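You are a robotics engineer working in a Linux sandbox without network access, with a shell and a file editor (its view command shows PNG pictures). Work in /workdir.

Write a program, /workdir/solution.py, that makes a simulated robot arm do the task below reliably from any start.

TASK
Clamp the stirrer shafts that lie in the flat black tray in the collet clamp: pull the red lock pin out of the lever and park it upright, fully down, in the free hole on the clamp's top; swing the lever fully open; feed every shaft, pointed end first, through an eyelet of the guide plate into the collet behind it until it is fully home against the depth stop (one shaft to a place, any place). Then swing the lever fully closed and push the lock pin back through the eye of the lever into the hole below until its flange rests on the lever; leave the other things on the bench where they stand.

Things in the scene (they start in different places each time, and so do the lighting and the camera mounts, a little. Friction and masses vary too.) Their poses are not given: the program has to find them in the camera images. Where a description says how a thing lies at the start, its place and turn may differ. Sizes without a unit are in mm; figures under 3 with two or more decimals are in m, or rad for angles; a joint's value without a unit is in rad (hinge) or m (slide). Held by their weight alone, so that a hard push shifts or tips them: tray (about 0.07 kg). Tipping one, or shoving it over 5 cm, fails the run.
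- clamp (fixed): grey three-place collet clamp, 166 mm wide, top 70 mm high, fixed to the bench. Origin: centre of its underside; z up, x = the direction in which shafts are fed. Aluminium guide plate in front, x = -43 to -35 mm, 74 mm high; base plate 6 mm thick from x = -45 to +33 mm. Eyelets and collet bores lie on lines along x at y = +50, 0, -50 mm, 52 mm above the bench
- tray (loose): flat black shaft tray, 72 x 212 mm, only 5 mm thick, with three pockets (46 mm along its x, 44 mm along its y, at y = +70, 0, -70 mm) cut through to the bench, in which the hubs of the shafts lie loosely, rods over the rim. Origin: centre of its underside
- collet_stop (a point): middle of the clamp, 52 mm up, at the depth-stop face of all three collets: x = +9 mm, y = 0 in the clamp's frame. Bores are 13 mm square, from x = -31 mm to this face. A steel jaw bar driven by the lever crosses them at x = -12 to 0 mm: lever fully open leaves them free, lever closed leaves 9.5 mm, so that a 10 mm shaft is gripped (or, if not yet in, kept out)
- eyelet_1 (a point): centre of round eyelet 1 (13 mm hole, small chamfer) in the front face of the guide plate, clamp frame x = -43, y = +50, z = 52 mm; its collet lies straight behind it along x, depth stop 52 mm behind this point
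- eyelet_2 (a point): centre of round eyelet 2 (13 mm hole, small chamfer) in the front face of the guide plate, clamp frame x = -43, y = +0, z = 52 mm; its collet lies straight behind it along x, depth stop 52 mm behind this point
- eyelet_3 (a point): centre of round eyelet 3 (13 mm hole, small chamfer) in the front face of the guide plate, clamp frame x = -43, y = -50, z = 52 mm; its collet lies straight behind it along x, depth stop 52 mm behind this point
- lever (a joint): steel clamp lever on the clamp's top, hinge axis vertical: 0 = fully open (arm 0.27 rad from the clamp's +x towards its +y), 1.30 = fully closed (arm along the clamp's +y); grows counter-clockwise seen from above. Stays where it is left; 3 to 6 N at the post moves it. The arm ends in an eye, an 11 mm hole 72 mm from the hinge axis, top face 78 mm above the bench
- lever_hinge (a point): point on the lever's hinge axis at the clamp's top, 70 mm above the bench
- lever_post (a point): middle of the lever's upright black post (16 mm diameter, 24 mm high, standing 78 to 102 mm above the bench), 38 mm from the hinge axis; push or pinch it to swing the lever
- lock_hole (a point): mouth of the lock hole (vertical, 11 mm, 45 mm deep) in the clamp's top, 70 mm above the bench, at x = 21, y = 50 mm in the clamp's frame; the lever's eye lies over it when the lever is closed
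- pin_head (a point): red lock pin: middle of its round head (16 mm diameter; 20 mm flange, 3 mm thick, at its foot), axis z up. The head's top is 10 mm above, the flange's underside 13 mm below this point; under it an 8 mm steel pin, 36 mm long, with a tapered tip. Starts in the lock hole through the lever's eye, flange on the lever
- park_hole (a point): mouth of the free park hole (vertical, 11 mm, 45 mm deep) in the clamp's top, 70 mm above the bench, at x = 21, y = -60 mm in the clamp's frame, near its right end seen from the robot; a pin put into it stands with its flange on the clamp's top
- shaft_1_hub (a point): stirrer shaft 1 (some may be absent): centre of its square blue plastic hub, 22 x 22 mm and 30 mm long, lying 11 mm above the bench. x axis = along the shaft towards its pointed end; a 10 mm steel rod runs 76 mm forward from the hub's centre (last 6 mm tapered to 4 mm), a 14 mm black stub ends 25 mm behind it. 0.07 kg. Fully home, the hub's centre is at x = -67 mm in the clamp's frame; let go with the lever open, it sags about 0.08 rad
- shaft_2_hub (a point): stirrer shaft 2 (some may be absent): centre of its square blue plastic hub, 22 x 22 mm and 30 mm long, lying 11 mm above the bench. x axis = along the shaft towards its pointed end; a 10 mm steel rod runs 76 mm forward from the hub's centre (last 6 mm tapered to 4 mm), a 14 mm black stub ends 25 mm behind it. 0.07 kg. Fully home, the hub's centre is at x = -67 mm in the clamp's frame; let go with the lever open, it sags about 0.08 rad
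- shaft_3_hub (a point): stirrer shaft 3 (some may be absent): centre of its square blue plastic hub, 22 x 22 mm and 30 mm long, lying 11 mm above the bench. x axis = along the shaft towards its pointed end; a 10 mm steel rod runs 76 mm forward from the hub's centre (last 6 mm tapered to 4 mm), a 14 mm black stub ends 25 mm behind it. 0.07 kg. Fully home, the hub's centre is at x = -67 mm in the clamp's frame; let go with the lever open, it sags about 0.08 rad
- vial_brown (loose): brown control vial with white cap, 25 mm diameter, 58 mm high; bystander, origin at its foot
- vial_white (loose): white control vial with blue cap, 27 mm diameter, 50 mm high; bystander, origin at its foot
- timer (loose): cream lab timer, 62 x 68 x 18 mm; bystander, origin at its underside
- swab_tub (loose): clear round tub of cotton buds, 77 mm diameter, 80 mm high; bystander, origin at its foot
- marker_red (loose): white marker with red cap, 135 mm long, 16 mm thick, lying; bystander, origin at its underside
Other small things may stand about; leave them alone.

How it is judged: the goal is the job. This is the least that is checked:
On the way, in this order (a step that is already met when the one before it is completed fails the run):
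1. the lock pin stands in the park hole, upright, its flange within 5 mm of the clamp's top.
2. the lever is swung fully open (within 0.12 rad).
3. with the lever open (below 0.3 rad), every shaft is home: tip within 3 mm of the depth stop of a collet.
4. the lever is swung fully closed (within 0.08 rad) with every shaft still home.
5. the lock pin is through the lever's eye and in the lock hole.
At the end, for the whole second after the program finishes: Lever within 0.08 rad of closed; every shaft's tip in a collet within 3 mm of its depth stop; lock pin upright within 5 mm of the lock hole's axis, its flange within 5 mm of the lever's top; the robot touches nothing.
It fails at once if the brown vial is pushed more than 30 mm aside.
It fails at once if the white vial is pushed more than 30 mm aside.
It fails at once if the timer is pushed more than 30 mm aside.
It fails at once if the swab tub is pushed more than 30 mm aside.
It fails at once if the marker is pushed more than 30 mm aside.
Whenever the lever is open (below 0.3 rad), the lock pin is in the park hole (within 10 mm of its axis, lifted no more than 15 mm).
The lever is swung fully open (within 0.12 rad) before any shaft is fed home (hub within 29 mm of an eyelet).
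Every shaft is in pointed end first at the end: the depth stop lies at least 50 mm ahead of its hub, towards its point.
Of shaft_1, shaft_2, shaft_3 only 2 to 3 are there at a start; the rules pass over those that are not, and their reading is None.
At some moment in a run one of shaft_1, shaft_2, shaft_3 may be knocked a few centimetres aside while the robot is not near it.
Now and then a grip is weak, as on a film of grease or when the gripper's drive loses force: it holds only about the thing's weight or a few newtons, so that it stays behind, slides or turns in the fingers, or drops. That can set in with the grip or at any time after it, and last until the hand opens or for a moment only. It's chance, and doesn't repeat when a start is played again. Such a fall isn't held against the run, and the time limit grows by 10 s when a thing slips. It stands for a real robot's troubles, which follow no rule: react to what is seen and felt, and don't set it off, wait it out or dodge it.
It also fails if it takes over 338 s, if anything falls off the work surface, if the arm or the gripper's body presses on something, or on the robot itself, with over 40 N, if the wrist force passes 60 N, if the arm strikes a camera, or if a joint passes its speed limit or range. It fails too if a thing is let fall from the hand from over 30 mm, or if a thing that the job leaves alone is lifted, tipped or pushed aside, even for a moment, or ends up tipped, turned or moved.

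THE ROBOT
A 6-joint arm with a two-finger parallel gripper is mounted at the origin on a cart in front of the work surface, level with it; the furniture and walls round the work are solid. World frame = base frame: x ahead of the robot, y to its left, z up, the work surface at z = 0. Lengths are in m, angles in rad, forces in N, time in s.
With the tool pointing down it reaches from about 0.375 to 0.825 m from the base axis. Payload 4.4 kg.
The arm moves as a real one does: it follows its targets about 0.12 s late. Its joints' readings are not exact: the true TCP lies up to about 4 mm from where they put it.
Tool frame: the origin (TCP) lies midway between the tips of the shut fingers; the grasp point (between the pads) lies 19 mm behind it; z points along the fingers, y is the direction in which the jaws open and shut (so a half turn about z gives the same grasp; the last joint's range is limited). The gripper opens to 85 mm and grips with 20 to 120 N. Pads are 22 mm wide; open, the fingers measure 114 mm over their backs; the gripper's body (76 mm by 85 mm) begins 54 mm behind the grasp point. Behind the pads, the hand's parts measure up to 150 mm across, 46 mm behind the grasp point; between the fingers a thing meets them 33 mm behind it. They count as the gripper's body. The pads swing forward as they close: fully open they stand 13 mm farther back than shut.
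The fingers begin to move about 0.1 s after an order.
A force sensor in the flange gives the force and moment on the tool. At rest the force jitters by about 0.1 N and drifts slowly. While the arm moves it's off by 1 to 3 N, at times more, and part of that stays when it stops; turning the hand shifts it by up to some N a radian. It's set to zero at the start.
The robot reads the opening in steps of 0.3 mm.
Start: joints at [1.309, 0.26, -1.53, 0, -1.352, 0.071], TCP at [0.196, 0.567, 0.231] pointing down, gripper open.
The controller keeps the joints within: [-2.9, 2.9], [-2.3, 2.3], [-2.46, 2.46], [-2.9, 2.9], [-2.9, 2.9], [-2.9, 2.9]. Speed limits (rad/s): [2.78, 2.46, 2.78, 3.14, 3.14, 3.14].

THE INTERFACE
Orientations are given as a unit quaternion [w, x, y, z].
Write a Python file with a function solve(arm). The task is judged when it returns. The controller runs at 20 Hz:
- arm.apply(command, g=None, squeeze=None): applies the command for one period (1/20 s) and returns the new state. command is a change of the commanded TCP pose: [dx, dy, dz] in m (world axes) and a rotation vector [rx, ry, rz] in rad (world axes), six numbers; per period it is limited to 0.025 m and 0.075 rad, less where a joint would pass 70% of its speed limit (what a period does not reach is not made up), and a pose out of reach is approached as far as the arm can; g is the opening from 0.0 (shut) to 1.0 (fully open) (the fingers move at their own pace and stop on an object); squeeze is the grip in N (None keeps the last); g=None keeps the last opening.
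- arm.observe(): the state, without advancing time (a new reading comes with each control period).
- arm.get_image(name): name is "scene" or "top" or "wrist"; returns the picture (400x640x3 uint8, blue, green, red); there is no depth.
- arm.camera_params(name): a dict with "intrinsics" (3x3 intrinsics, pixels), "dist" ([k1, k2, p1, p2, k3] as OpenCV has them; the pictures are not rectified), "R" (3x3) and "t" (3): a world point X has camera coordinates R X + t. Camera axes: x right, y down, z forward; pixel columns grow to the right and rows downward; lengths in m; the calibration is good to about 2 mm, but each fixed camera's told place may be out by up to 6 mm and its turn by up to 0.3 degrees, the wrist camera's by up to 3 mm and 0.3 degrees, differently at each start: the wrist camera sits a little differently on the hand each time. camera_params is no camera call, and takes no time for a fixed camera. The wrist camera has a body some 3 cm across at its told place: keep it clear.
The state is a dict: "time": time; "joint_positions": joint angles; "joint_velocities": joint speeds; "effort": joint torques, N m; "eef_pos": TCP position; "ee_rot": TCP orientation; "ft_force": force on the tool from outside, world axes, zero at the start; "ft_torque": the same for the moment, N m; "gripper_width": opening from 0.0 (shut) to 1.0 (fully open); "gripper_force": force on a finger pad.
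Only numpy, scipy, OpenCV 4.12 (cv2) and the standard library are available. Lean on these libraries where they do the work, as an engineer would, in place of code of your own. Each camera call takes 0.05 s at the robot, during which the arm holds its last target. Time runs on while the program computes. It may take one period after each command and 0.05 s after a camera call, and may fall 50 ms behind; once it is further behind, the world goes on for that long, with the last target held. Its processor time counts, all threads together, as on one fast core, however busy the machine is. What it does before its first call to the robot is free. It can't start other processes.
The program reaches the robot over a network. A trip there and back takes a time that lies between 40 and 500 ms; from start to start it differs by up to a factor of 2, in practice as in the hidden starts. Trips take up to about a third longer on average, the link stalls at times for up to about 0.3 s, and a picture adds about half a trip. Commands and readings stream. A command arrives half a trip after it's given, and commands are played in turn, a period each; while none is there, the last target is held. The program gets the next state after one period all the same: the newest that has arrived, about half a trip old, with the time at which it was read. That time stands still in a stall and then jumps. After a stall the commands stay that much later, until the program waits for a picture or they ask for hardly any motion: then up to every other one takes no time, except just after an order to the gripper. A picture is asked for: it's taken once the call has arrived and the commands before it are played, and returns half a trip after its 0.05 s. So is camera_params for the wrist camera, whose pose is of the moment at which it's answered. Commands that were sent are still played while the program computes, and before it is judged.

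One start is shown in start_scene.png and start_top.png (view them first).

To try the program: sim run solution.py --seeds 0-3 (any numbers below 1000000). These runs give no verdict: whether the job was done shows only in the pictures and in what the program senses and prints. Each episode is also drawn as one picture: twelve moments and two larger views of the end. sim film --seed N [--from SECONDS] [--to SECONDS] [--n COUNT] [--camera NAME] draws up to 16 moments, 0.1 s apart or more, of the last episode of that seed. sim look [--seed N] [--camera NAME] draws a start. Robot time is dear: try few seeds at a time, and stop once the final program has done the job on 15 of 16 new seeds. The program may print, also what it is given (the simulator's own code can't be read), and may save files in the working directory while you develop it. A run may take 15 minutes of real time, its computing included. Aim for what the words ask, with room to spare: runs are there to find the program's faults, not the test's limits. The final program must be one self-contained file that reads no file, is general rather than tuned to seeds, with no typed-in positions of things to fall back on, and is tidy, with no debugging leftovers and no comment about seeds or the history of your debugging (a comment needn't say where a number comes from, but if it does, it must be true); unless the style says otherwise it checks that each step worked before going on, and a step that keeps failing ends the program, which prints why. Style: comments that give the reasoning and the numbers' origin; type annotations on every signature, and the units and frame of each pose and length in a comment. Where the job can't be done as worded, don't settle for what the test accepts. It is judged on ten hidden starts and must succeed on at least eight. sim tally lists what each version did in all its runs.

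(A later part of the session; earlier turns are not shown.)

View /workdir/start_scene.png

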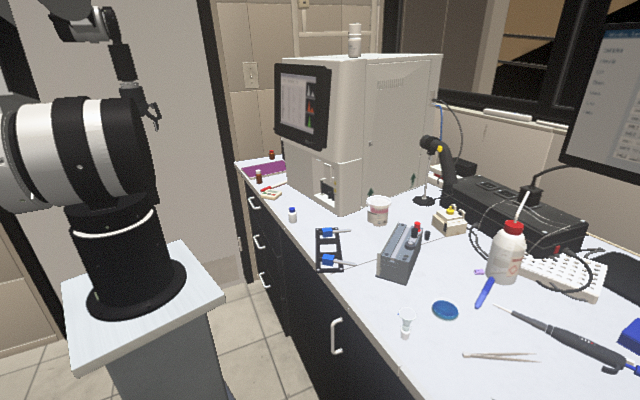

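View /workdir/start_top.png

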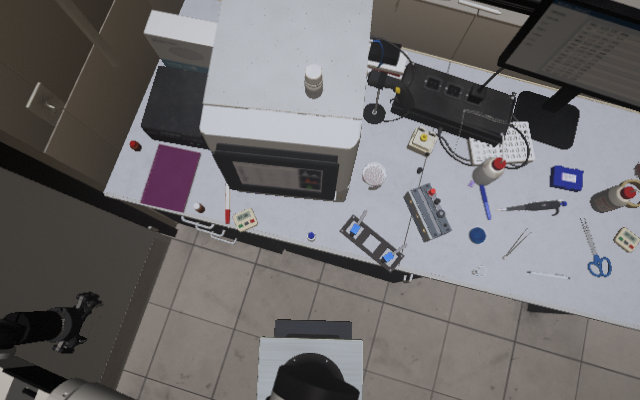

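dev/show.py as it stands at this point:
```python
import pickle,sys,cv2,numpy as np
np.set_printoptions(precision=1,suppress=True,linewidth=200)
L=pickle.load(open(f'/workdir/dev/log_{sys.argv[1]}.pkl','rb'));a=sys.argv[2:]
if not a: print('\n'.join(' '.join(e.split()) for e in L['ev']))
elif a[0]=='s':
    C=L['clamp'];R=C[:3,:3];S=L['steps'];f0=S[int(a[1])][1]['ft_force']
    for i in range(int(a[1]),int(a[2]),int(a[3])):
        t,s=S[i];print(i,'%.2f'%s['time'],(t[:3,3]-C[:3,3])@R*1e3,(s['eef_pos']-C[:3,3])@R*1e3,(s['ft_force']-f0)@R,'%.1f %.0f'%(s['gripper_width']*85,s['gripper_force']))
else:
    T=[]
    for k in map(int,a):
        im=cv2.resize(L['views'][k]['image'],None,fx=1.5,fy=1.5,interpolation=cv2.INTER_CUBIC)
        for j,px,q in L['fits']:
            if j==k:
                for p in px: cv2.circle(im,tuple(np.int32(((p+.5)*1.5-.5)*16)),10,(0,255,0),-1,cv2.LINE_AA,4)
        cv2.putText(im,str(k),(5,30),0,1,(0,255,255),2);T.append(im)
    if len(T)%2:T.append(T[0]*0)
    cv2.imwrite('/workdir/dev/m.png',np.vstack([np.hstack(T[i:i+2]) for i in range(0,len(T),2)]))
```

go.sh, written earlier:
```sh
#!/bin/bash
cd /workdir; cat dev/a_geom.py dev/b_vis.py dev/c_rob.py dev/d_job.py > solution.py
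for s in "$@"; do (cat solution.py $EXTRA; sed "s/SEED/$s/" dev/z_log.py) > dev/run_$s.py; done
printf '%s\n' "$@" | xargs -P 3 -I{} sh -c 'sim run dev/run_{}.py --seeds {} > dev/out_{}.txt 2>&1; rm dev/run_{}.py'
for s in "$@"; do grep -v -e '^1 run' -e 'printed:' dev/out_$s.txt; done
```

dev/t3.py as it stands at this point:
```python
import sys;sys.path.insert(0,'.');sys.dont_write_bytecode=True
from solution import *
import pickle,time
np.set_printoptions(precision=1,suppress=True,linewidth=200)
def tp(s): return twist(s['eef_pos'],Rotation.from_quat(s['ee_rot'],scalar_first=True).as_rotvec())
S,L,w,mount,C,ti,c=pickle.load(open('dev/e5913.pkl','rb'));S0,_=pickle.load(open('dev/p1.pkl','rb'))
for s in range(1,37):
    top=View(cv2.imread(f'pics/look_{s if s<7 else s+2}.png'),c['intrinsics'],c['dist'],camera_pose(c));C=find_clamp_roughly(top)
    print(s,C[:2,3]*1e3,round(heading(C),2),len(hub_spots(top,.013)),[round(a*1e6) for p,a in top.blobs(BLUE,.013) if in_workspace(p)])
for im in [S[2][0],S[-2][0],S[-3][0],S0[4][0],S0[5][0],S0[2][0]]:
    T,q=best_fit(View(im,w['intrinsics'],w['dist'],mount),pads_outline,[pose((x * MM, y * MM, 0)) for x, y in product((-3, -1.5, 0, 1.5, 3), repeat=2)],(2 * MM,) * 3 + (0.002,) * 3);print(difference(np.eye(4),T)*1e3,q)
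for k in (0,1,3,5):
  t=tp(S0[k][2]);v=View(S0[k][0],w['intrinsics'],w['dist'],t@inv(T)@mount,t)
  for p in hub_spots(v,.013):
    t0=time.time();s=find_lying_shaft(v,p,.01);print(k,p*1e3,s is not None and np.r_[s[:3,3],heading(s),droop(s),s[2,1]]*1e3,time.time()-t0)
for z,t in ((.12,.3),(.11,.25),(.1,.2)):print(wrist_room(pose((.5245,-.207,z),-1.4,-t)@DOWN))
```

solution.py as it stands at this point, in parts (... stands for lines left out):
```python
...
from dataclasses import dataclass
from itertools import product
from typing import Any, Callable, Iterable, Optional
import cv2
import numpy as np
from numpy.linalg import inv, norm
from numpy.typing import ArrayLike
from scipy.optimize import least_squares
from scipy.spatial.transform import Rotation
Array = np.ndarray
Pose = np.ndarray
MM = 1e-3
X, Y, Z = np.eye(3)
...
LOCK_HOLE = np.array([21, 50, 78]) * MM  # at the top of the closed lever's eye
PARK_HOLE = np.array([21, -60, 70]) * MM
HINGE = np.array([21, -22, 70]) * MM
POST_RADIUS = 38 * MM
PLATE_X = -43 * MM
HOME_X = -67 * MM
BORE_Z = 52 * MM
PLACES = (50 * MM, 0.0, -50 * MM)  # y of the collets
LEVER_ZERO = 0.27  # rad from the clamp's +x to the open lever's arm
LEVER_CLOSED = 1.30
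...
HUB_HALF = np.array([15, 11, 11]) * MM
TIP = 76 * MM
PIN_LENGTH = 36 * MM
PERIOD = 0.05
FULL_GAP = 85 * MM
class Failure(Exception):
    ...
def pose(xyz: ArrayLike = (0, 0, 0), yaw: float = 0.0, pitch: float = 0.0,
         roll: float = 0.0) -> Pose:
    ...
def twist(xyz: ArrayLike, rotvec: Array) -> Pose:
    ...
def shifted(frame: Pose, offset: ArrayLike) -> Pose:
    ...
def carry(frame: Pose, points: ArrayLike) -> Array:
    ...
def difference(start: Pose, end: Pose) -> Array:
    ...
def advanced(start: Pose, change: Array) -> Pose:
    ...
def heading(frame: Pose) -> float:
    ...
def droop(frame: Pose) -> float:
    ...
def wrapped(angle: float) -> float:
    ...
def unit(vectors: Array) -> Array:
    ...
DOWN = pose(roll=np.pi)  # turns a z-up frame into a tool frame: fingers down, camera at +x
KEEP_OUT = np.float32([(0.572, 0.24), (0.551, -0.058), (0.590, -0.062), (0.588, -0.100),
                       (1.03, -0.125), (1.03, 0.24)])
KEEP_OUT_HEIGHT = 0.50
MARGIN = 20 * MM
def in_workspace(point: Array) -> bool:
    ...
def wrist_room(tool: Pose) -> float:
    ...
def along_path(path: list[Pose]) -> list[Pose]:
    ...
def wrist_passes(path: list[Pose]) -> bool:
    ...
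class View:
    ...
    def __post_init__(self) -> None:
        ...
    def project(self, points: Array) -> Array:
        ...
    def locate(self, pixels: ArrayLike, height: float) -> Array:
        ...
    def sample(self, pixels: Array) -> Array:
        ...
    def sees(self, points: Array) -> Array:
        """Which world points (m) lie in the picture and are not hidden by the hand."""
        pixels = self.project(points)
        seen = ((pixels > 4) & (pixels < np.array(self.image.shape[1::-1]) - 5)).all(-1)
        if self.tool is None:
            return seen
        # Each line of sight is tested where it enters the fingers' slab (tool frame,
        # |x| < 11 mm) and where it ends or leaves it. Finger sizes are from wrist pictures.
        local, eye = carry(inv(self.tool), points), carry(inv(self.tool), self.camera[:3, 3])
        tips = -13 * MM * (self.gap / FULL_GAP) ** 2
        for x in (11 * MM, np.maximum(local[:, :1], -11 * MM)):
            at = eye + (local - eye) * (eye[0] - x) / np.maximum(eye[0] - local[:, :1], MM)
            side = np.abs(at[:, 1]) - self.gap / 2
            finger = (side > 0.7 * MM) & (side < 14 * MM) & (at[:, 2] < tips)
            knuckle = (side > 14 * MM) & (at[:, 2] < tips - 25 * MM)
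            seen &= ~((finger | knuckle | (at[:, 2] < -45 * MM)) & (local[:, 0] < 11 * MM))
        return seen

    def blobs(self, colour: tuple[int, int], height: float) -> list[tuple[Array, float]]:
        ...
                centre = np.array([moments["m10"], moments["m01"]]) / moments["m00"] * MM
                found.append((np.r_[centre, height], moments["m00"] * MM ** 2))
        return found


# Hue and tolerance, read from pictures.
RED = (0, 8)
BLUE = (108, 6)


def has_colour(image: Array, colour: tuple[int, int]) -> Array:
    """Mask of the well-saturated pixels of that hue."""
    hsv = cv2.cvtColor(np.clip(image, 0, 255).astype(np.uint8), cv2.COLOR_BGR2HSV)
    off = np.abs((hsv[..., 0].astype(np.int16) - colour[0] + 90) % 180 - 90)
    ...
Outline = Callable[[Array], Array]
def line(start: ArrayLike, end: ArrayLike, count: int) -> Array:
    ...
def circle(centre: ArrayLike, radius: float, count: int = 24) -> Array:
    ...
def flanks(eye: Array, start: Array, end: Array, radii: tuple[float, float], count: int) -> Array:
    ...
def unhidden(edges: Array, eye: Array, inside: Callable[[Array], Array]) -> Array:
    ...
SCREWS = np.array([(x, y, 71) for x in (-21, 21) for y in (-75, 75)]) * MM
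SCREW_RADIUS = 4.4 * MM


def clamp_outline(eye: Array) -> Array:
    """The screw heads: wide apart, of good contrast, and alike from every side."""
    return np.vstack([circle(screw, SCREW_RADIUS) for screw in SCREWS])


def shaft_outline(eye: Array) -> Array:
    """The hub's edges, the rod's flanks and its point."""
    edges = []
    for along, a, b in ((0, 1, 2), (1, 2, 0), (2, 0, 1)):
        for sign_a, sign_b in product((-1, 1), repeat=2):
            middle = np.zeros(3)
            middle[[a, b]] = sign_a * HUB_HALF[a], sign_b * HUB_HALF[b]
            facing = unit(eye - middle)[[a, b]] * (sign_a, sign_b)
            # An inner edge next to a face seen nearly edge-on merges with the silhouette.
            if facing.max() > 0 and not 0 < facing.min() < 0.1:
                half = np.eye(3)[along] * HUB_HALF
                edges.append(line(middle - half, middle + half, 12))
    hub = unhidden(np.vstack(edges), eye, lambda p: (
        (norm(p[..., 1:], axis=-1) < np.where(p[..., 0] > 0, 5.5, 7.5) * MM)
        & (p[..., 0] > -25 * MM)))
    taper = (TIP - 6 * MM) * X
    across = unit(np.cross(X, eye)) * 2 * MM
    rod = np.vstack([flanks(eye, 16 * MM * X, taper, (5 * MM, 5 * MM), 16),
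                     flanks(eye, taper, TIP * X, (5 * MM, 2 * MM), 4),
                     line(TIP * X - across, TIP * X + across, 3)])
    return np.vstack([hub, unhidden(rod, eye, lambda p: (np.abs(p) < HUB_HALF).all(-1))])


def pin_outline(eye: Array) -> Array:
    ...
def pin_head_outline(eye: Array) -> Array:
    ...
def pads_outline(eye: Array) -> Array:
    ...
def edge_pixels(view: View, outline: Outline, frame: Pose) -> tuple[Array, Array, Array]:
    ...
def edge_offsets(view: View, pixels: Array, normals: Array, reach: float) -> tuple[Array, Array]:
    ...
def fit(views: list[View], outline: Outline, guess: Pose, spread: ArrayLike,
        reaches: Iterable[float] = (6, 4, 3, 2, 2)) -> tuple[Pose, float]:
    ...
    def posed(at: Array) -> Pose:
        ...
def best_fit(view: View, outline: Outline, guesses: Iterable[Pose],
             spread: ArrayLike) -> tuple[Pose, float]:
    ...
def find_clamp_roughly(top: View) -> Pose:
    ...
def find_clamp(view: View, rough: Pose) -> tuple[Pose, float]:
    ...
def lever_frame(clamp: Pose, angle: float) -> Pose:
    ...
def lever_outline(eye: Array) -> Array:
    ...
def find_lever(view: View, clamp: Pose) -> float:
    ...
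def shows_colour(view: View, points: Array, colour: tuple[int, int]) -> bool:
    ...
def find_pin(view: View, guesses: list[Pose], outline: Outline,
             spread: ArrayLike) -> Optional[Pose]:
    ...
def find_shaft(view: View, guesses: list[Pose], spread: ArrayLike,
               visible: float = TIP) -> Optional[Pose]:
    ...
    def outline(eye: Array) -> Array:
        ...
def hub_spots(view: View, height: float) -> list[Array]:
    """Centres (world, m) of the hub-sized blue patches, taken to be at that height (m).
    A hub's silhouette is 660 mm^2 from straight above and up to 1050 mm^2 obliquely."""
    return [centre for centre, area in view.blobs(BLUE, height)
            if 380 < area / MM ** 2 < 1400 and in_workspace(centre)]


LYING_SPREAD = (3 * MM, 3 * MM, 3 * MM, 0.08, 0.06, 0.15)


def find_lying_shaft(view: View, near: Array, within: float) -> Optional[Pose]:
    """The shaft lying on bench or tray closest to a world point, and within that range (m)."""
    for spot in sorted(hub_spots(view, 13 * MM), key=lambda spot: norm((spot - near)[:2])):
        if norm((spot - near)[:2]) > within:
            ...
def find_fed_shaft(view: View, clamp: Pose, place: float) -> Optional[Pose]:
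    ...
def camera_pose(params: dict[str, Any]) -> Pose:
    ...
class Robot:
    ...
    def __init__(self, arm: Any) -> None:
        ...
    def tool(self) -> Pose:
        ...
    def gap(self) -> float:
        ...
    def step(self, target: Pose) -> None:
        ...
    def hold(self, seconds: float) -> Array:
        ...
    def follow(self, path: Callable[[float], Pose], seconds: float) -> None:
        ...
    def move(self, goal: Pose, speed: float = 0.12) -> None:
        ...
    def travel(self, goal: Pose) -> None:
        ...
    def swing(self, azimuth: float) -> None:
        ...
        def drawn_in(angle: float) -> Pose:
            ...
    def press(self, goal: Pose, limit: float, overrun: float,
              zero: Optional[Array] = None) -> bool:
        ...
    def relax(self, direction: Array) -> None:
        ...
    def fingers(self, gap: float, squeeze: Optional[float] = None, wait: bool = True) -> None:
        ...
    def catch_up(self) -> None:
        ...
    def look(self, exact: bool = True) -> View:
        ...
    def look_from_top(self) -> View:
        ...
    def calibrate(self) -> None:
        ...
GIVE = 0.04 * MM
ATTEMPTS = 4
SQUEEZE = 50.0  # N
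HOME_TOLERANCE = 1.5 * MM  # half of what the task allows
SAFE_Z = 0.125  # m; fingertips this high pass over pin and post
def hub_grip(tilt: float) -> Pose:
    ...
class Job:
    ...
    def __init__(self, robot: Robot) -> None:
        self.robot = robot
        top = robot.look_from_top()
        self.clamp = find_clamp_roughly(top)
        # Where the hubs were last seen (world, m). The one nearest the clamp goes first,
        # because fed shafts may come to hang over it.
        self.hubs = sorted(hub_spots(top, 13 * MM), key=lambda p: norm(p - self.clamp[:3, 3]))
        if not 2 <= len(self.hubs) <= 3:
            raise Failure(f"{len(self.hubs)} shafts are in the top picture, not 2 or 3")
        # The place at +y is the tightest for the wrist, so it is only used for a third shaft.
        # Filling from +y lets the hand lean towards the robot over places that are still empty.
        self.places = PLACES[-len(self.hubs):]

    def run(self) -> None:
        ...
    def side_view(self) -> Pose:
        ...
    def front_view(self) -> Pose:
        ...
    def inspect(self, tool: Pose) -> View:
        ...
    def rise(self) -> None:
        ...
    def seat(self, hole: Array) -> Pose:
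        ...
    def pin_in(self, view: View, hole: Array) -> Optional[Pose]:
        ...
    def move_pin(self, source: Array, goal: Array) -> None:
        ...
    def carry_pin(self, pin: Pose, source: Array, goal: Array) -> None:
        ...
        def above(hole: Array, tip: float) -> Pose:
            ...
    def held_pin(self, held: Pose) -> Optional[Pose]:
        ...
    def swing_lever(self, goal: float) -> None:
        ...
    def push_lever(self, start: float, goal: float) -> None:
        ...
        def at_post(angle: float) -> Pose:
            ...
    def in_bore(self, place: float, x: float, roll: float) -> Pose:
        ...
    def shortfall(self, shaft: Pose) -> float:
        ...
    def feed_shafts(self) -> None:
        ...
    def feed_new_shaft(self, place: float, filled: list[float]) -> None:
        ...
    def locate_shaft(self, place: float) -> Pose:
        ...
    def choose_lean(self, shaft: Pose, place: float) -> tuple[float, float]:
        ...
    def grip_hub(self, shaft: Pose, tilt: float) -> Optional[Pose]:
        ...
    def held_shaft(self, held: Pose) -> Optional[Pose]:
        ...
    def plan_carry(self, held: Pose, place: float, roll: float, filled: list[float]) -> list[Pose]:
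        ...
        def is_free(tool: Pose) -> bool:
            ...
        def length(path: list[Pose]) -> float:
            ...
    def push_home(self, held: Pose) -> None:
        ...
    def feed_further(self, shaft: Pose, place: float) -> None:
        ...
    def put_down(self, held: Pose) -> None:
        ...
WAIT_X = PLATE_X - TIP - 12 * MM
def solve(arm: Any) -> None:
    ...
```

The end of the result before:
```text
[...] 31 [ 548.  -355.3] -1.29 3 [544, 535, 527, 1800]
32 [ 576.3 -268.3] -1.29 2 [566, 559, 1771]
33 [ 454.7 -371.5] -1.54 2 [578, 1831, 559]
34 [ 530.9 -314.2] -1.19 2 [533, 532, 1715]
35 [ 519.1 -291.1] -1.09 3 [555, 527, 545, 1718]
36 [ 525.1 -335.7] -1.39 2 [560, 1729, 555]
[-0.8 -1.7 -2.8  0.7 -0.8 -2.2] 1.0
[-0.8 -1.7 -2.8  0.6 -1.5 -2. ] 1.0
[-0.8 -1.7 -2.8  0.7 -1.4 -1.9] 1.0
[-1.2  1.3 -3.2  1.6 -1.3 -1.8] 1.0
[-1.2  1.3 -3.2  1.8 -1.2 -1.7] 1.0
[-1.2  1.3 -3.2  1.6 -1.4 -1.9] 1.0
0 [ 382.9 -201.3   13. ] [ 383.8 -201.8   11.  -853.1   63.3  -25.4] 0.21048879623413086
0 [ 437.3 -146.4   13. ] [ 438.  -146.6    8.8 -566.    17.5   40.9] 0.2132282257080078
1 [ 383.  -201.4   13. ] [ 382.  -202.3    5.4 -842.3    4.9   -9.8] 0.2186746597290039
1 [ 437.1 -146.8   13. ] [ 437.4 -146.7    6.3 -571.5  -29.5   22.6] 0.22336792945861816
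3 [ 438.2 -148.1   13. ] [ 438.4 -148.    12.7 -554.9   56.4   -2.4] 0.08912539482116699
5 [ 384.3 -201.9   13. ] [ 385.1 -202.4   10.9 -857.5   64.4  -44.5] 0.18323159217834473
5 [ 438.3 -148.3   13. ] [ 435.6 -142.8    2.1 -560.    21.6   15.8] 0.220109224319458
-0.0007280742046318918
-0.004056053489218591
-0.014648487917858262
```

```bash
cd /workdir; cat > dev/t4.py <<'E'
exec(open('dev/t3.py').read().split("for s in range")[0])
for s in (1,3,6,10,14,17,20,23,34):
    im=cv2.imread(f'pics/look_{s if s<7 else s+2}.png');h=cv2.cvtColor(im,cv2.COLOR_BGR2HSV);n,l,st,ce=cv2.connectedComponentsWithStats(has_colour(im,(108,18)).astype('u1'))
    print(s,[(int(ce[i,0]),int(st[i,4]),np.median(h[l==i],0).astype(int).tolist()) for i in range(1,n) if st[i,4]>20 and ce[i,0]<500 and ce[i,1]>190])
M=shifted(mount,np.array([1.2,-1.3,1.5])*MM)
V=[View(S0[k][0],w['intrinsics'],w['dist'],tp(S0[k][2])@M,tp(S0[k][2])) for k in (0,1,3,5)]
T,q=fit(V,shaft_outline,pose((.438,-.147,.011),-.56,.03),LYING_SPREAD);print(T[:3,3]*1e3,droop(T),q)
o=[]
for v in V:
    T2,q=fit([v],shaft_outline,T,(.002,.002,1e-5,1e-4,1e-4,.02));p,px,n=edge_pixels(v,shaft_outline,T2);print(q,edge_offsets(v,px,n,2)[0])
    c=np.int32((px.max(0)+px.min(0))/2)-80;im=cv2.warpAffine(v.image,np.float32([[6,0,-6*c[0]],[0,6,-6*c[1]]]),(960,960),flags=cv2.INTER_CUBIC)
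    for a in px: cv2.circle(im,tuple(np.int32(np.rint((a-c)*6))),1,(0,0,255),-1)
    o.append(im)
cv2.imwrite('dev/m.png',np.vstack([np.hstack(o[:2]),np.hstack(o[2:])]))
E
python3 dev/t4.py
```

View /workdir/dev/m.png

```text
1 [(472, 198, [106, 232, 119]), (295, 31, [115, 196, 151]), (354, 68, [109, 195, 186]), (375, 69, [109, 194, 186])]
3 [(476, 201, [106, 231, 138]), (302, 31, [116, 197, 176]), (328, 64, [109, 179, 193]), (348, 61, [109, 180, 193])]
6 [(471, 189, [109, 154, 116]), (317, 68, [111, 171, 201]), (287, 31, [117, 173, 149]), (363, 66, [111, 172, 199])]
10 [(466, 188, [107, 214, 140]), (340, 61, [109, 166, 198]), (358, 65, [109, 166, 200]), (305, 28, [117, 166, 166]), (377, 65, [109, 165, 202])]
14 [(483, 122, [116, 155, 145]), (477, 205, [106, 231, 135]), (340, 68, [109, 198, 196]), (306, 31, [116, 194, 165]), (376, 73, [109, 194, 199])]
17 [(477, 197, [109, 167, 116]), (304, 30, [117, 176, 150]), (330, 67, [109, 167, 168]), (375, 68, [109, 169, 164])]
20 [(470, 104, [109, 111, 119]), (323, 67, [110, 209, 151]), (289, 31, [116, 193, 132]), (359, 63, [111, 196, 149])]
23 [(466, 181, [104, 228, 125]), (332, 62, [109, 205, 186]), (352, 68, [109, 203, 187]), (298, 31, [116, 188, 158]), (371, 70, [109, 203, 187])]
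34 [(474, 189, [109, 151, 133]), (349, 68, [110, 164, 226]), (299, 29, [117, 167, 169]), (386, 70, [110, 166, 225])]
[ 437.4 -146.4    8.7] 0.003166933639171815 0.8160554196067791
0.9907407407407407 [-0.1 -0.1  0.1  0.1  0.2 -0.1 -0.2  0.   0.1  0.1  0.2  0.  -0.1  0.   0.  -0.5 -0.4 -0.4 -0.2 -0.2  0.  -0.1  0.  -0.4  0.1  0.   0.1  0.4  0.2  0.2 -0.4 -0.2 -0.1  0.  -0.1 -0.4 -0.4 -0.2  0.1
  0.1  0.2 -0.4 -0.2 -0.2 -0.4 -0.2 -0.2 -0.4 -0.4 -0.5 -0.4 -0.4 -0.5  0.8  0.8  0.6  0.6  0.6  0.5  0.5  0.5  0.5  0.5  0.8  0.6  1.2 -0.2  0.  -0.1 -0.1  0.2  0.4 -0.1  0.   0.2  0.4  0.5 -0.1
  0.1  0.2  0.4  0.5  0.2  0.4  0.5 -0.2 -0.1 -0.2 -0.2 -0.1 -0.1 -0.1 -0.4 -0.2 -0.1  0.  -0.4  0.4  0.4  0.1  0.1 -0.1 -0.2 -0.4 -0.1  0.4  0.5  0.6]
0.9 [-0.1  0.   0.  -0.1 -0.2 -0.1  0.1  0.   0.  -0.1  0.  -0.1 -0.2 -0.4  0.  -0.1 -0.2  0.1  0.  -0.2  0.  -0.1 -0.1 -0.2  0.2  0.2  0.5  0.4  0.2 -0.5 -0.6 -0.1 -0.4 -0.2 -0.2 -0.5 -0.5 -0.6 -0.6
 -0.1 -0.4  0.6  0.5  0.4  0.4  0.4 -1.5 -1.6  0.2  0.2  0.6  0.6 -1.6 -0.5 -0.2 -0.2 -0.2 -0.2 -0.4 -0.4 -0.4 -0.4 -0.2 -0.6 -1.2  1.2  1.2  1.1  1.1  0.9  1.1  1.1  0.9  1.   0.9  0.9  0.9  0.4
  0.1 -0.1 -0.2  0.   0.4  0.1  0.1  0.2  0.   0.4  0.1 -0.1  0.4  0.   0.5  0.   0.4  0.1  0.2  0.8 -0.1 -0.1  0.  -0.1 -0.1  0.  -0.1 -0.1 -0.1  0.   0.   0.2  0.8  0.5  0.6 -0.2 -0.4 -0.5 -0.5
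  0.8  0.8  0.6]
1.0 [ 0.   0.   0.1 -0.4 -0.2 -0.2  0.1  0.1  0.1  0.1  0.4  0.4  0.1]
0.8140696593456798 [ 0.   0.   0.1  0.2  0.1  0.4  0.1  0.1  0.2  0.1  0.1  0.5  0.1  0.1  0.4  0.2  0.4  0.5  0.2  0.1  0.4  0.1  0.5  0.2 -0.8 -0.8 -0.6 -1.1 -0.8 -1.  -0.8 -0.9 -0.6 -0.9 -0.8 -0.8  0.1  0.2  0.1
  0.  -0.2  0.   0.1 -0.1  0.1  0.1  0.1  0.   0.1  0.  -0.1 -0.1 -0.1  0.4  0.6  0.1  0.1 -0.2 -0.1  0.  -0.2  0.  -0.1 -0.1 -0.1 -0.1  0.   0.  -0.4 -0.4 -0.6 -0.4 -0.4 -0.6 -0.6 -0.5 -0.5  0.2
  1.   2.   0.   0.  -0.9 -0.8 -0.4 -0.9 -1.4 -1.1  1.5  1.2  1.1  1.4  1.2  1.1  1.1  1.   1.   1.2  0.8  0.6  1.  -0.4 -0.5  0.5 -0.2 -0.2 -0.4 -0.1 -1.  -0.1  0.   0.   0.   0.   0.2  0.   0.
  0.   0.   0.2  0.2  0.1  0.4 -0.2 -0.1  0.  -0.1  0.   0.1  0.1  0.   0.1  0.2  0.1  0.4  0.5  0.1 -0.1 -0.1  0.   0.   0.9  1.1  0.9]
```

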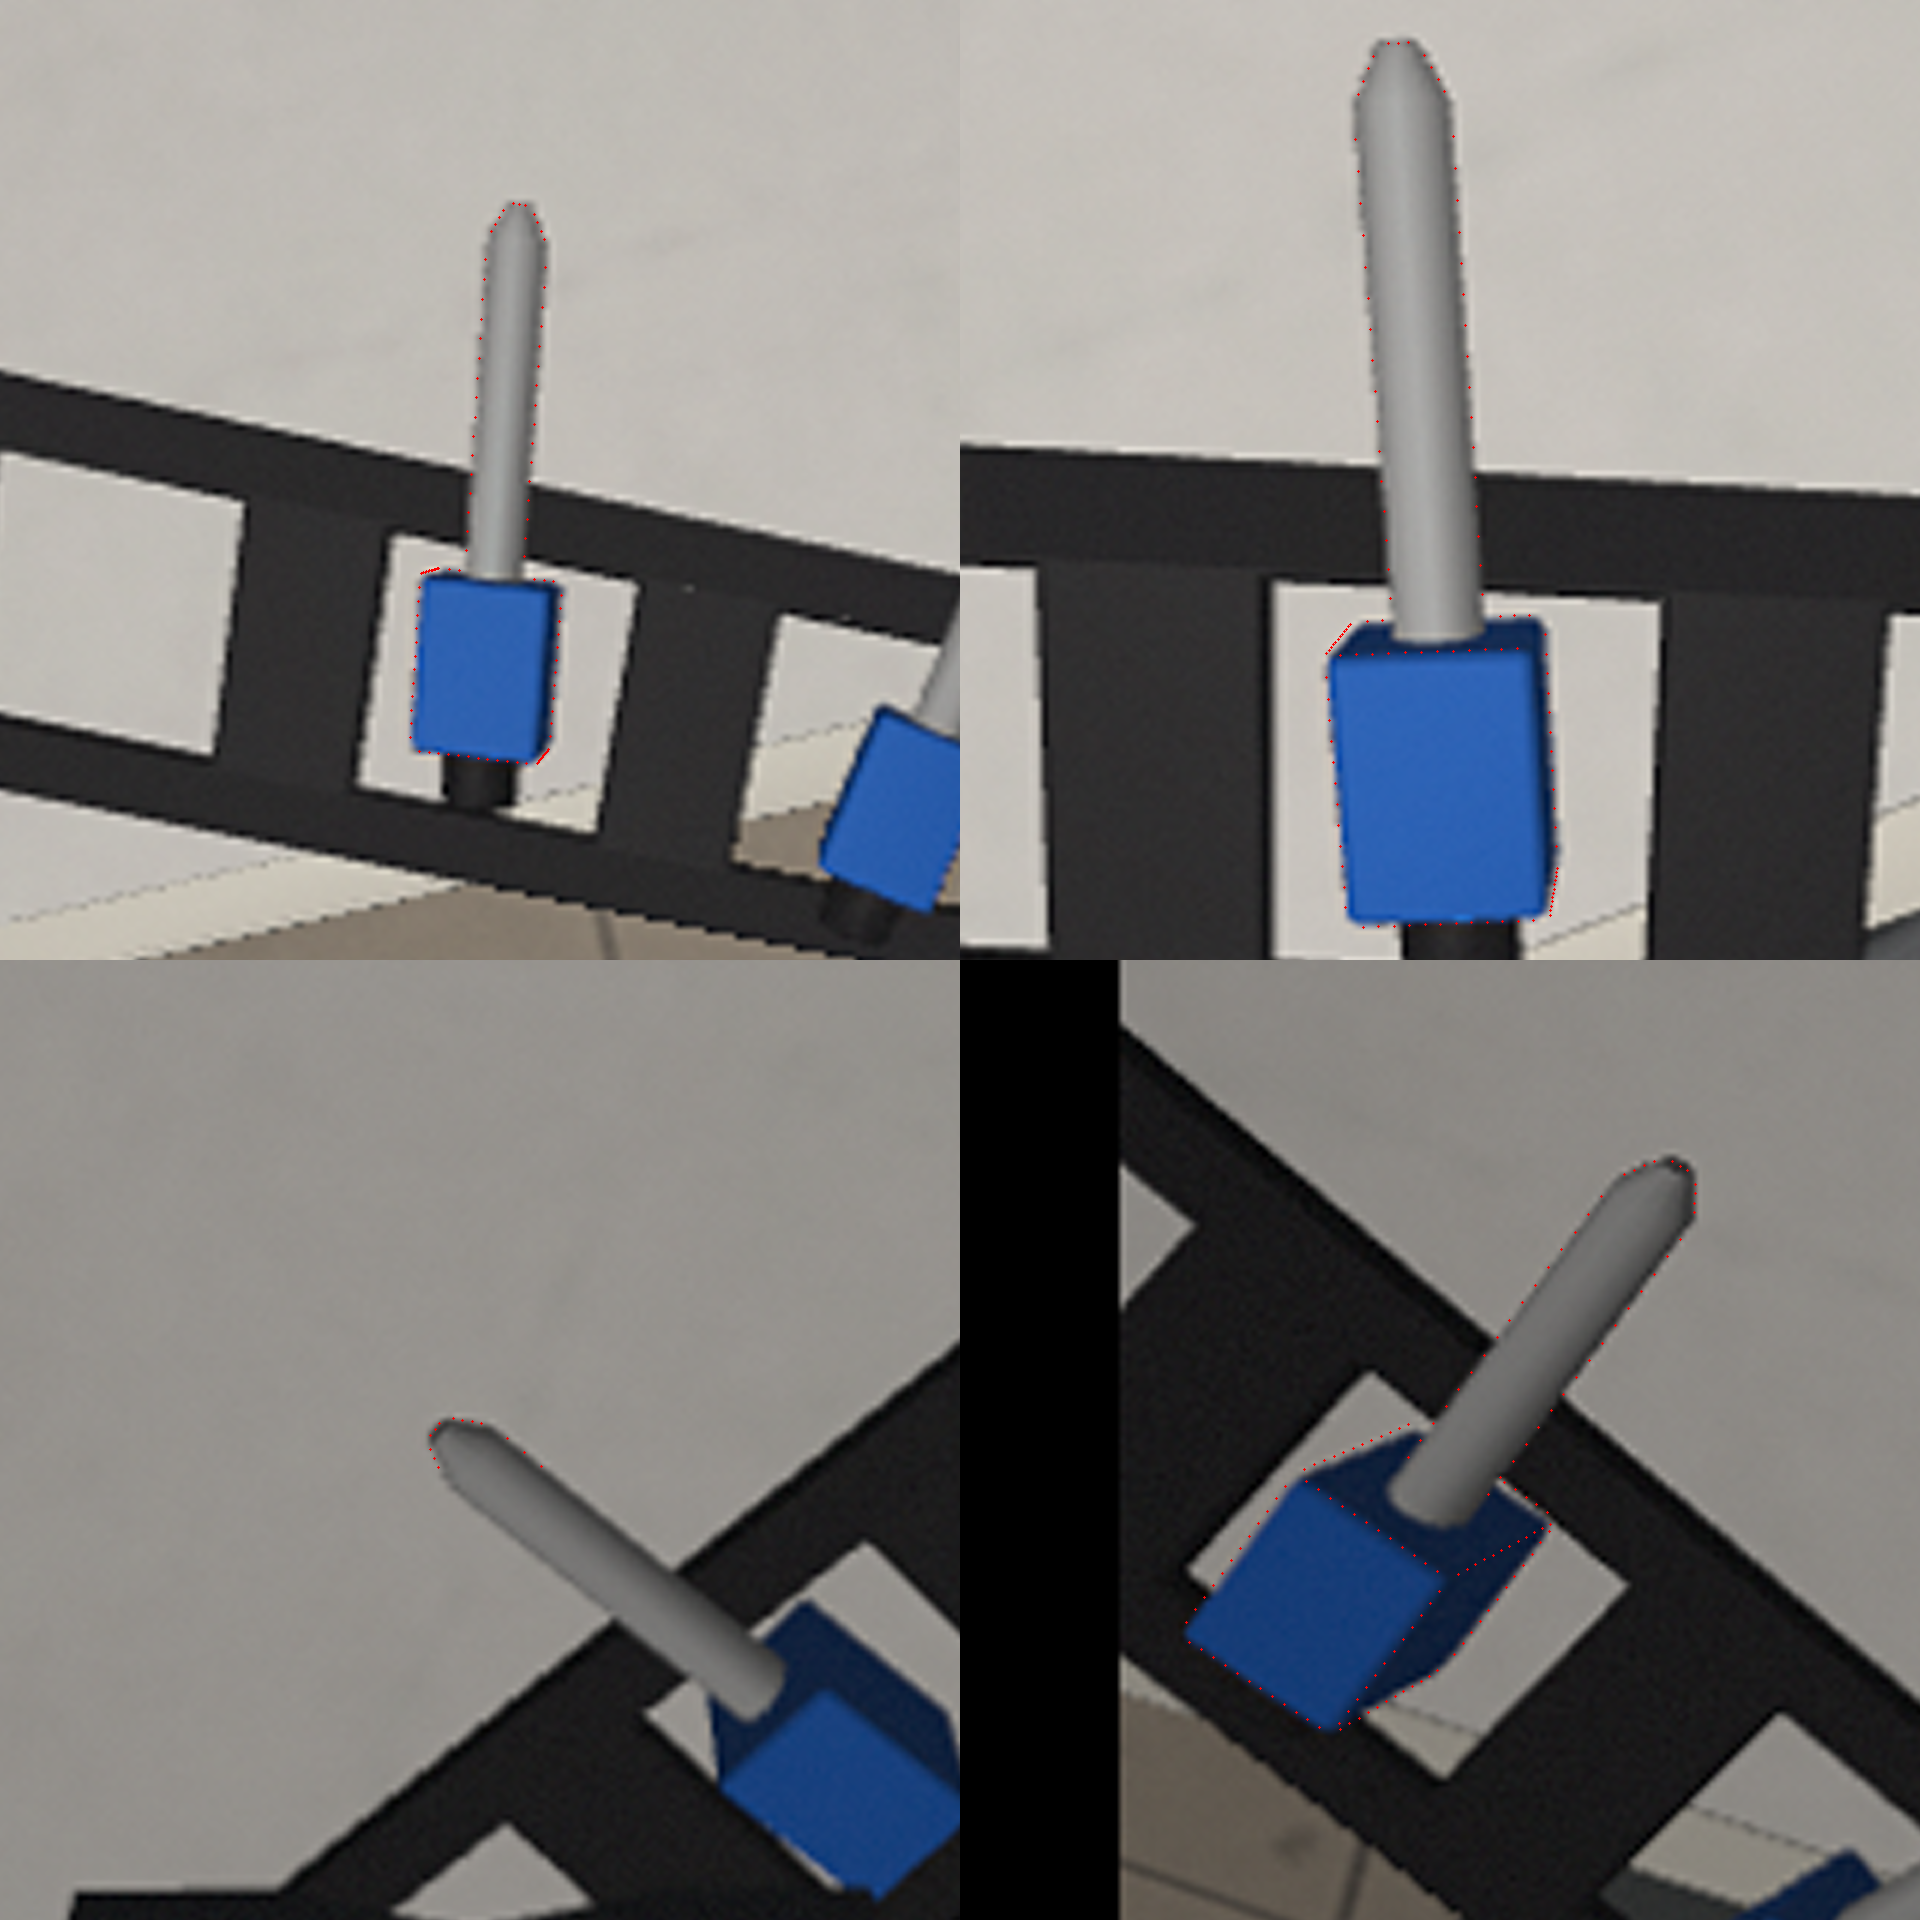

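```bash
cd /workdir; cat > dev/ed.py <<'E'
def sub(f,*pairs):
    s=open('/workdir/dev/'+f).read()
    for a,b in zip(pairs[::2],pairs[1::2]):
        assert s.count(a)==1,(s.count(a),a)
        s=s.replace(a,b)
    open('/workdir/dev/'+f,'w').write(s)
def block(f,a,b,new):
    s=open('/workdir/dev/'+f).read();i=s.index(a);j=s.index(b,i)
    open('/workdir/dev/'+f,'w').write(s[:i]+new+s[j:])
E
python3 - <<'E'
exec(open('dev/ed.py').read())
block('b_vis.py','def shaft_outline','    hub = unhidden','''def shaft_outline(eye: Array) -> Array:
    """The hub's edges, the rod's flanks and its point."""
    edges = []
    for along, a, b in ((X, Y, Z), (Y, Z, X), (Z, X, Y)):
        for face_a, face_b in product((-a, a), (-b, b)):
            outwards = face_a + face_b
            sight = unit(eye - outwards * HUB_HALF)
            low, high = sorted((sight @ face_a, sight @ face_b))
            # An inner edge next to a face seen nearly edge-on merges with the silhouette.
            if high <= 0 or 0 < low < 0.1:
                continue
            grazing = face_a * (sight @ face_b) - face_b * (sight @ face_a)
            normal = unit(outwards if low > 0 else grazing * (grazing @ outwards))
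            middle = outwards * (HUB_HALF - HUB_ROUNDING) + normal * HUB_ROUNDING
            count = round(14 * np.hypot(low, high))  # fewer where it is foreshortened
            edges.append(line(middle - along * HUB_HALF, middle + along * HUB_HALF, count))
''')
sub('b_vis.py','def shaft_outline','HUB_ROUNDING = 1.0 * MM  # radius of the hub\'s edges, estimated from wrist pictures\n\n\ndef shaft_outline',
'''    across = unit(np.cross(X, eye)) * 2 * MM
''','''    across = unit(np.cross(X, eye)) * MM
    point = TIP * X + np.sign(TIP - eye[0]) * unit(eye * (0, 1, 1)) * 2 * MM
''','line(TIP * X - across, TIP * X + across, 3)','line(point - across, point + across, 5)','tips - 25 * MM','tips - 36 * MM','< -45 * MM','< -68 * MM','BLUE = (108, 6)','BLUE = (109, 8)')
sub('d_job.py','''sorted(hub_spots(top, 13 * MM), key=lambda p: norm(p - self.clamp[:3, 3]))''','''sorted((spot for spot in hub_spots(top, 13 * MM) if in_tray(top, spot)),
                           key=lambda spot: norm(spot - self.clamp[:3, 3]))''')
sub('b_vis.py','LYING_SPREAD = ','''def in_tray(view: View, spot: Array) -> bool:
    """Whether the black of the tray surrounds a spot (world, m); other things are blue too."""
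    rings = np.array([circle(spot, r * MM)[:, :3] for r in (26, 30, 34, 70, 80)])
    value = view.sample(view.project(rings)).max(-1)
    return np.mean(value[:3] < 0.65 * np.percentile(value[3:], 75)) > 0.35


LYING_SPREAD = ''')
E
cat dev/a_geom.py dev/b_vis.py dev/c_rob.py dev/d_job.py > solution.py; sed -i 's/len(hub_spots(top,.013))/[int(in_tray(top,p)) for p in hub_spots(top,.013)]/' dev/t3.py; python3 dev/t3.py | cut -c1-70; python3 dev/t4.py | tail -18;  time dev/go.sh 2; python3 dev/show.py 2
```

```text
1 [ 591.3 -288.3] -1.09 [1, 1, 0] [551, 541, 220, 1800, 866]
2 [ 520.  -384.8] -1.39 [1, 1, 0] [568, 204, 535, 1757, 924]
3 [ 500.3 -401. ] -1.29 [1, 1, 0] [469, 488, 215, 1824, 900]
4 [ 507.6 -310.8] -1.44 [1, 1, 1, 0] [578, 212, 558, 580, 1846, 1059]
5 [ 527.8 -313.5] -1.34 [1, 1, 0] [538, 206, 566, 1760, 945]
6 [ 529.4 -292.7] -1.39 [1, 1, 0] [506, 224, 529, 1697, 872]
7 [ 537.2 -292.8] -1.44 [1, 1, 0] [558, 212, 577, 1742, 1050]
8 [ 560.8 -327. ] -1.09 [1, 1, 0] [211, 510, 510, 1779, 914]
9 [ 507.  -321.5] -1.29 [1, 1, 1, 0] [557, 527, 201, 1787, 541, 1026]
10 [ 539.1 -332.6] -1.34 [1, 1, 1, 0] [501, 197, 507, 474, 1729, 843]
11 [ 496.4 -368.2] -1.44 [1, 1, 0] [594, 207, 558, 1819, 968]
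12 [ 477.8 -322. ] -1.49 [1, 1, 1, 0] [541, 507, 560, 240, 1775, 948]
13 [ 552.8 -308.3] -1.39 [1, 1, 1, 0] [551, 547, 220, 568, 1798, 959]
14 [ 542.7 -308.4] -1.19 [1, 1, 0] [572, 206, 545, 1837, 894]
15 [ 507.6 -324.4] -1.59 [1, 1, 0] [546, 554, 208, 1778, 968]
16 [ 535.6 -325.3] -1.29 [1, 1, 1, 0] [574, 538, 198, 570, 1799, 939]
17 [ 517.7 -345.2] -1.39 [1, 1, 0] [538, 537, 217, 1788, 882]
18 [ 470.4 -355.4] -1.54 [1, 1, 0] [515, 1699, 527, 215, 836]
19 [ 515.  -340.5] -1.49 [1, 1, 0] [538, 192, 523, 1821, 914]
20 [ 511.9 -294.4] -1.29 [1, 1, 0] [498, 204, 550, 881]
21 [ 515.  -334.1] -1.49 [1, 1, 1, 0] [521, 515, 516, 203, 1697, 954]
22 [ 531.8 -297.1] -1.29 [1, 1, 1, 0] [588, 519, 547, 207, 1821, 967]
23 [ 560.  -338.2] -1.24 [1, 1, 1, 0] [547, 174, 528, 492, 1634, 784]
24 [ 495.1 -382.4] -1.34 [1, 1, 1, 0] [579, 549, 211, 576, 1863, 1054]
25 [ 566.  -299.3] -1.29 [1, 1, 1, 0] [534, 508, 505, 181, 1644, 845]
26 [ 512.5 -341.1] -1.24 [1, 1, 1, 0] [516, 206, 1702, 518, 525, 894]
27 [ 521.8 -278.9] -1.39 [1, 1, 0] [554, 195, 546, 1731, 903]
28 [ 536.  -289.4] -1.04 [1, 1, 1, 0] [599, 226, 545, 531, 1776, 988]
29 [ 541.7 -280.7] -1.39 [1, 1, 0] [539, 534, 204, 1808, 905]
30 [ 510.  -377.1] -1.34 [1, 1, 0] [557, 208, 520, 1743, 889]
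31 [ 548.  -355.3] -1.29 [1, 1, 1, 0] [544, 545, 213, 537, 1800, 978]
32 [ 576.3 -268.3] -1.29 [1, 1, 0] [566, 202, 559, 1771, 973]
33 [ 454.7 -371.5] -1.54 [1, 1, 0] [578, 1831, 559, 216, 965]
34 [ 530.9 -314.2] -1.19 [1, 1, 0] [533, 200, 532, 1715, 873]
35 [ 519.1 -291.1] -1.09 [1, 1, 1, 0] [555, 527, 208, 545, 1718, 903]
36 [ 525.1 -335.7] -1.39 [1, 1, 0] [560, 203, 1729, 555, 908]
[-0.8 -1.7 -2.8  0.7 -0.8 -2.2] 1.0
[-0.8 -1.7 -2.8  0.6 -1.5 -2. ] 1.0
[-0.8 -1.7 -2.8  0.7 -1.4 -1.9] 1.0
[-1.2  1.3 -3.2  1.6 -1.3 -1.8] 1.0
[-1.2  1.3 -3.2  1.8 -1.2 -1.7] 1.0
[-1.2  1.3 -3.2  1.6 -1.4 -1.9] 1.0
0 [468.4  59.2  13. ] False 0.5851545333862305
0 [ 382.9 -201.3   13. ] [ 383.6 -201.7   10.3 -852.9   51.1  -21.2] 0
0 [ 437.3 -146.4   13. ] [ 437.9 -146.8   10.  -564.8   20.4   33.4] 0
1 [464.6  70.7  13. ] [465.2  69.5  11.8  43.2  14.  -30.2] 0.15797424
1 [ 383.  -201.4   13. ] [ 382.7 -202.     7.9 -852.5   40.   -15.2] 0
1 [ 437.1 -146.8   13. ] [ 437.3 -146.9    7.8 -567.9   -0.2   17.8] 0
3 [ 438.2 -148.1   13. ] [ 437.9 -145.3    6.6 -555.9   28.6   22.8] 0
5 [ 384.3 -201.9   13. ] [ 382.3 -200.6    5.9 -850.8   46.8  -14.8] 0
5 [ 438.3 -148.3   13. ] [ 437.2 -145.2    5.5 -559.3   22.    18.5] 0
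-0.0007280742046318918
-0.004056053489218591
-0.014648487917858262
17 [(477, 197, [109, 167, 116]), (304, 30, [117, 176, 150]), (330, 67, [109, 167, 168]), (375, 68, [109, 169, 164])]
20 [(470, 104, [109, 111, 119]), (323, 67, [110, 209, 151]), (289, 31, [116, 193, 132]), (359, 63, [111, 196, 149])]
23 [(466, 181, [104, 228, 125]), (332, 62, [109, 205, 186]), (352, 68, [109, 203, 187]), (298, 31, [116, 188, 158]), (371, 70, [109, 203, 187])]
34 [(474, 189, [109, 151, 133]), (349, 68, [110, 164, 226]), (299, 29, [117, 167, 169]), (386, 70, [110, 166, 225])]
[ 437.5 -146.4    9.3] 0.008948903709296343 0.8845325116238563
0.9819819819819819 [-0.2 -0.1  0.   0.1  0.1  0.1  0.  -0.1 -0.1  0.   0.1 -0.1  0.2  0.  -1.4  0.2  0.2  0.2  0.   0.   0.   0.1  0.1  0.2  0.2  0.   0.   0.1 -0.1  0.   0.   0.1 -0.1 -0.2 -0.2 -0.2 -0.1  0.   0.
  0.  -0.1 -0.2  0.2  0.   0.   0.1  0.2  0.2  0.2 -0.1 -0.1  0.   0.1  0.1  0.  -0.2 -0.1 -0.1  0.   0.2  0.4  0.5  0.1  0.   0.4  0.2  1.2 -0.2  0.  -0.1 -0.1  0.2  0.4 -0.1  0.1  0.2  0.4  0.5
 -0.1  0.1  0.2  0.4  0.4  0.2  0.4  0.5 -0.2 -0.1 -0.2 -0.2 -0.1 -0.1 -0.2 -0.4 -0.1 -0.2  0.  -0.4  0.4  0.4  0.1  0.  -0.1 -0.2 -0.4 -0.2  0.1  0.1  0.2  0.4  0.2]
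0.9736842105263158 [-0.1  0.1  0.1  0.  -0.1 -0.1 -0.1  0.   0.   0.1  0.  -0.1  0.  -0.1 -0.1 -0.2  0.2  0.  -0.1 -0.1  0.2  0.1 -0.1 -0.1  0.1  0.1 -0.1 -0.2  0.1  0.   0.2  0.1  0.   0.1 -0.2 -0.1  0.   0.1  0.
  0.1  0.  -0.1 -0.1 -0.2 -0.2  0.   0.1 -0.2  0.4  0.4  0.2  0.2  0.1  0.1 -1.8 -1.9  0.   0.   0.4  0.4  0.4 -1.4 -0.2  0.  -0.4 -0.1  0.5  0.5  0.2  0.2  0.1 -0.2 -0.4  0.   0.4  0.   0.2  0.2
 -0.1  0.4  0.1 -0.1  0.2 -0.1  0.5  0.1  0.4  0.1  0.2  0.8 -0.1 -0.1 -0.1 -0.1 -0.1 -0.1  0.  -0.1 -0.1 -0.1 -0.1  0.2  0.5  0.2  0.5 -0.2 -0.2 -0.4 -0.4  0.1  0.1  0.1  0.2  0.1]
0.9174311926605505 [-0.1  0.   0.   0.2  0.1  0.2  0.1  0.1  0.  -0.1  0.   0.  -0.4  0.1 -0.2  0.2  0.  -0.1  0.2  0.   0.2  0.1  0.5  0.4  0.5  0.5  0.2  0.1 -0.4  0.1  0.  -0.4 -0.2  0.1 -0.2 -0.2 -0.2 -0.6 -0.1
 -0.1 -1.8 -0.2 -0.1 -0.1 -0.2 -0.1 -0.1 -0.2  1.4 -0.6 -0.6  0.4 -0.4 -0.8 -1.2  0.1  0.   0.5  0.4  0.2  0.4  0.4  0.5  0.4 -0.2  0.2 -0.1 -0.1 -0.1  0.  -0.2  0.   0.2  0.   0.   0.   0.1  0.1
  0.2  0.1 -0.8 -0.5  0.   0.1  0.1  0.1  0.   0.   0.   0.  -0.1  0.   0.   0.1 -0.1  0.   0.2 -0.1  0.   0.   0.   0.  -0.2 -0.1  0.1  0.1  0.  -0.1  0. ]
0.9193152163526137 [ 0.4  0.1  0.1  0.2  0.1  0.4  0.1  0.1  0.1  0.1  0.1 -0.1 -0.2  0.   0.   0.4  0.1 -0.1 -0.1  0.   0.2  0.4  0.   0.  -0.1 -0.5 -0.2 -0.4 -0.2 -0.2 -0.5 -0.2 -0.2 -0.6 -0.6 -0.8 -0.8 -1.   0.1
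  0.2  0.2  0.5  0.4  0.2  0.2  0.1  0.1  0.1  0.1  0.   0.   0.  -0.2 -0.1  0.  -0.1  0.   0.2 -0.4 -0.2  0.   0.2 -0.6 -0.4 -0.2 -0.2 -0.4 -0.1 -0.4 -0.4 -0.4 -0.4 -0.4 -0.9 -1.  -0.8  0.9  2.
 -0.2 -0.8 -0.9 -0.1  0.4 -1.2 -1.9  0.6  0.6  0.4  0.5  0.2  0.4  0.4  0.2  0.2 -0.1 -0.2 -0.2 -0.4 -0.2 -0.1  0.  -0.9  0.   0.   0.   0.1  0.   0.1  0.1  0.   0.1  0.2  0.2  0.1  0.2  0.4 -0.2
  0.1  0.  -0.1 -0.1  0.   0.1  0.   0.1  0.1  0.   0.2  0.5 -0.1 -0.1 -0.1 -0.1  0.  -0.2 -0.2 -0.1 -0.2 -0.4]
seed 2: ran (43.64 s, 0.87 s of it while the program computed)
  peaks (forces smoothed over 0.04 s; joint_speed as a share of its limit): {'wrist_N': 12.6, 'joint_speed': 0.4}
    Gave up: the pin could not be put fully into its hole.
    lag 0.35 2 shafts
seed 2 drawn, picture: /workdir/pics/film_7_2.png
8.8 v0 s145 pads [-1.8 0.7 -2. -1.7 0.2 2.1] 0.96
10.6 v1 s161 clamp ([ 7.3 -3.6 -2.2 127.1 1.7 3.9] 1.000)
10.7 v1 s161 pin_in None q=0.36
10.7 v1 s161 pin_in [ 20.2 48.1 92.6 1570.8 -3.4 14.7] q=0.74
18.2 v2 s281 clamp ([-0.1 -0. -0.5 -0.3 1. 1.6] 1.000)
18.3 v2 s281 pin_in None q=0.45
18.4 v2 s281 pin_in [ 21.8 50.2 71. 1570.7 19.7 -10.7] q=0.85
26.2 v3 s406 clamp ([0.1 0.2 0.5 0.7 0.5 0.8] 1.000)
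26.3 v3 s406 pin_in None q=0.38
26.3 v3 s406 pin_in [ 23.6 50.1 78.4 1570.7 -26.8 10.4] q=0.82
34.2 v4 s529 clamp ([-0. 0. 0. -0.2 0.5 0.2] 1.000)
34.3 v4 s529 pin_in None q=0.39
34.4 v4 s529 pin_in [ 23.6 50.1 81.8 1570.9 -20.9 -6.8] q=0.74
42.1 v5 s651 clamp ([-0. 0.1 0. -0.2 0.1 1. ] 1.000)
42.2 v5 s651 pin_in None q=0.40
42.2 v5 s651 pin_in [ 22.1 50. 94.5 1569.9 -87.3 20.8] q=0.66

real	0m42.596s
user	0m0.037s
sys	0m0.009s
```

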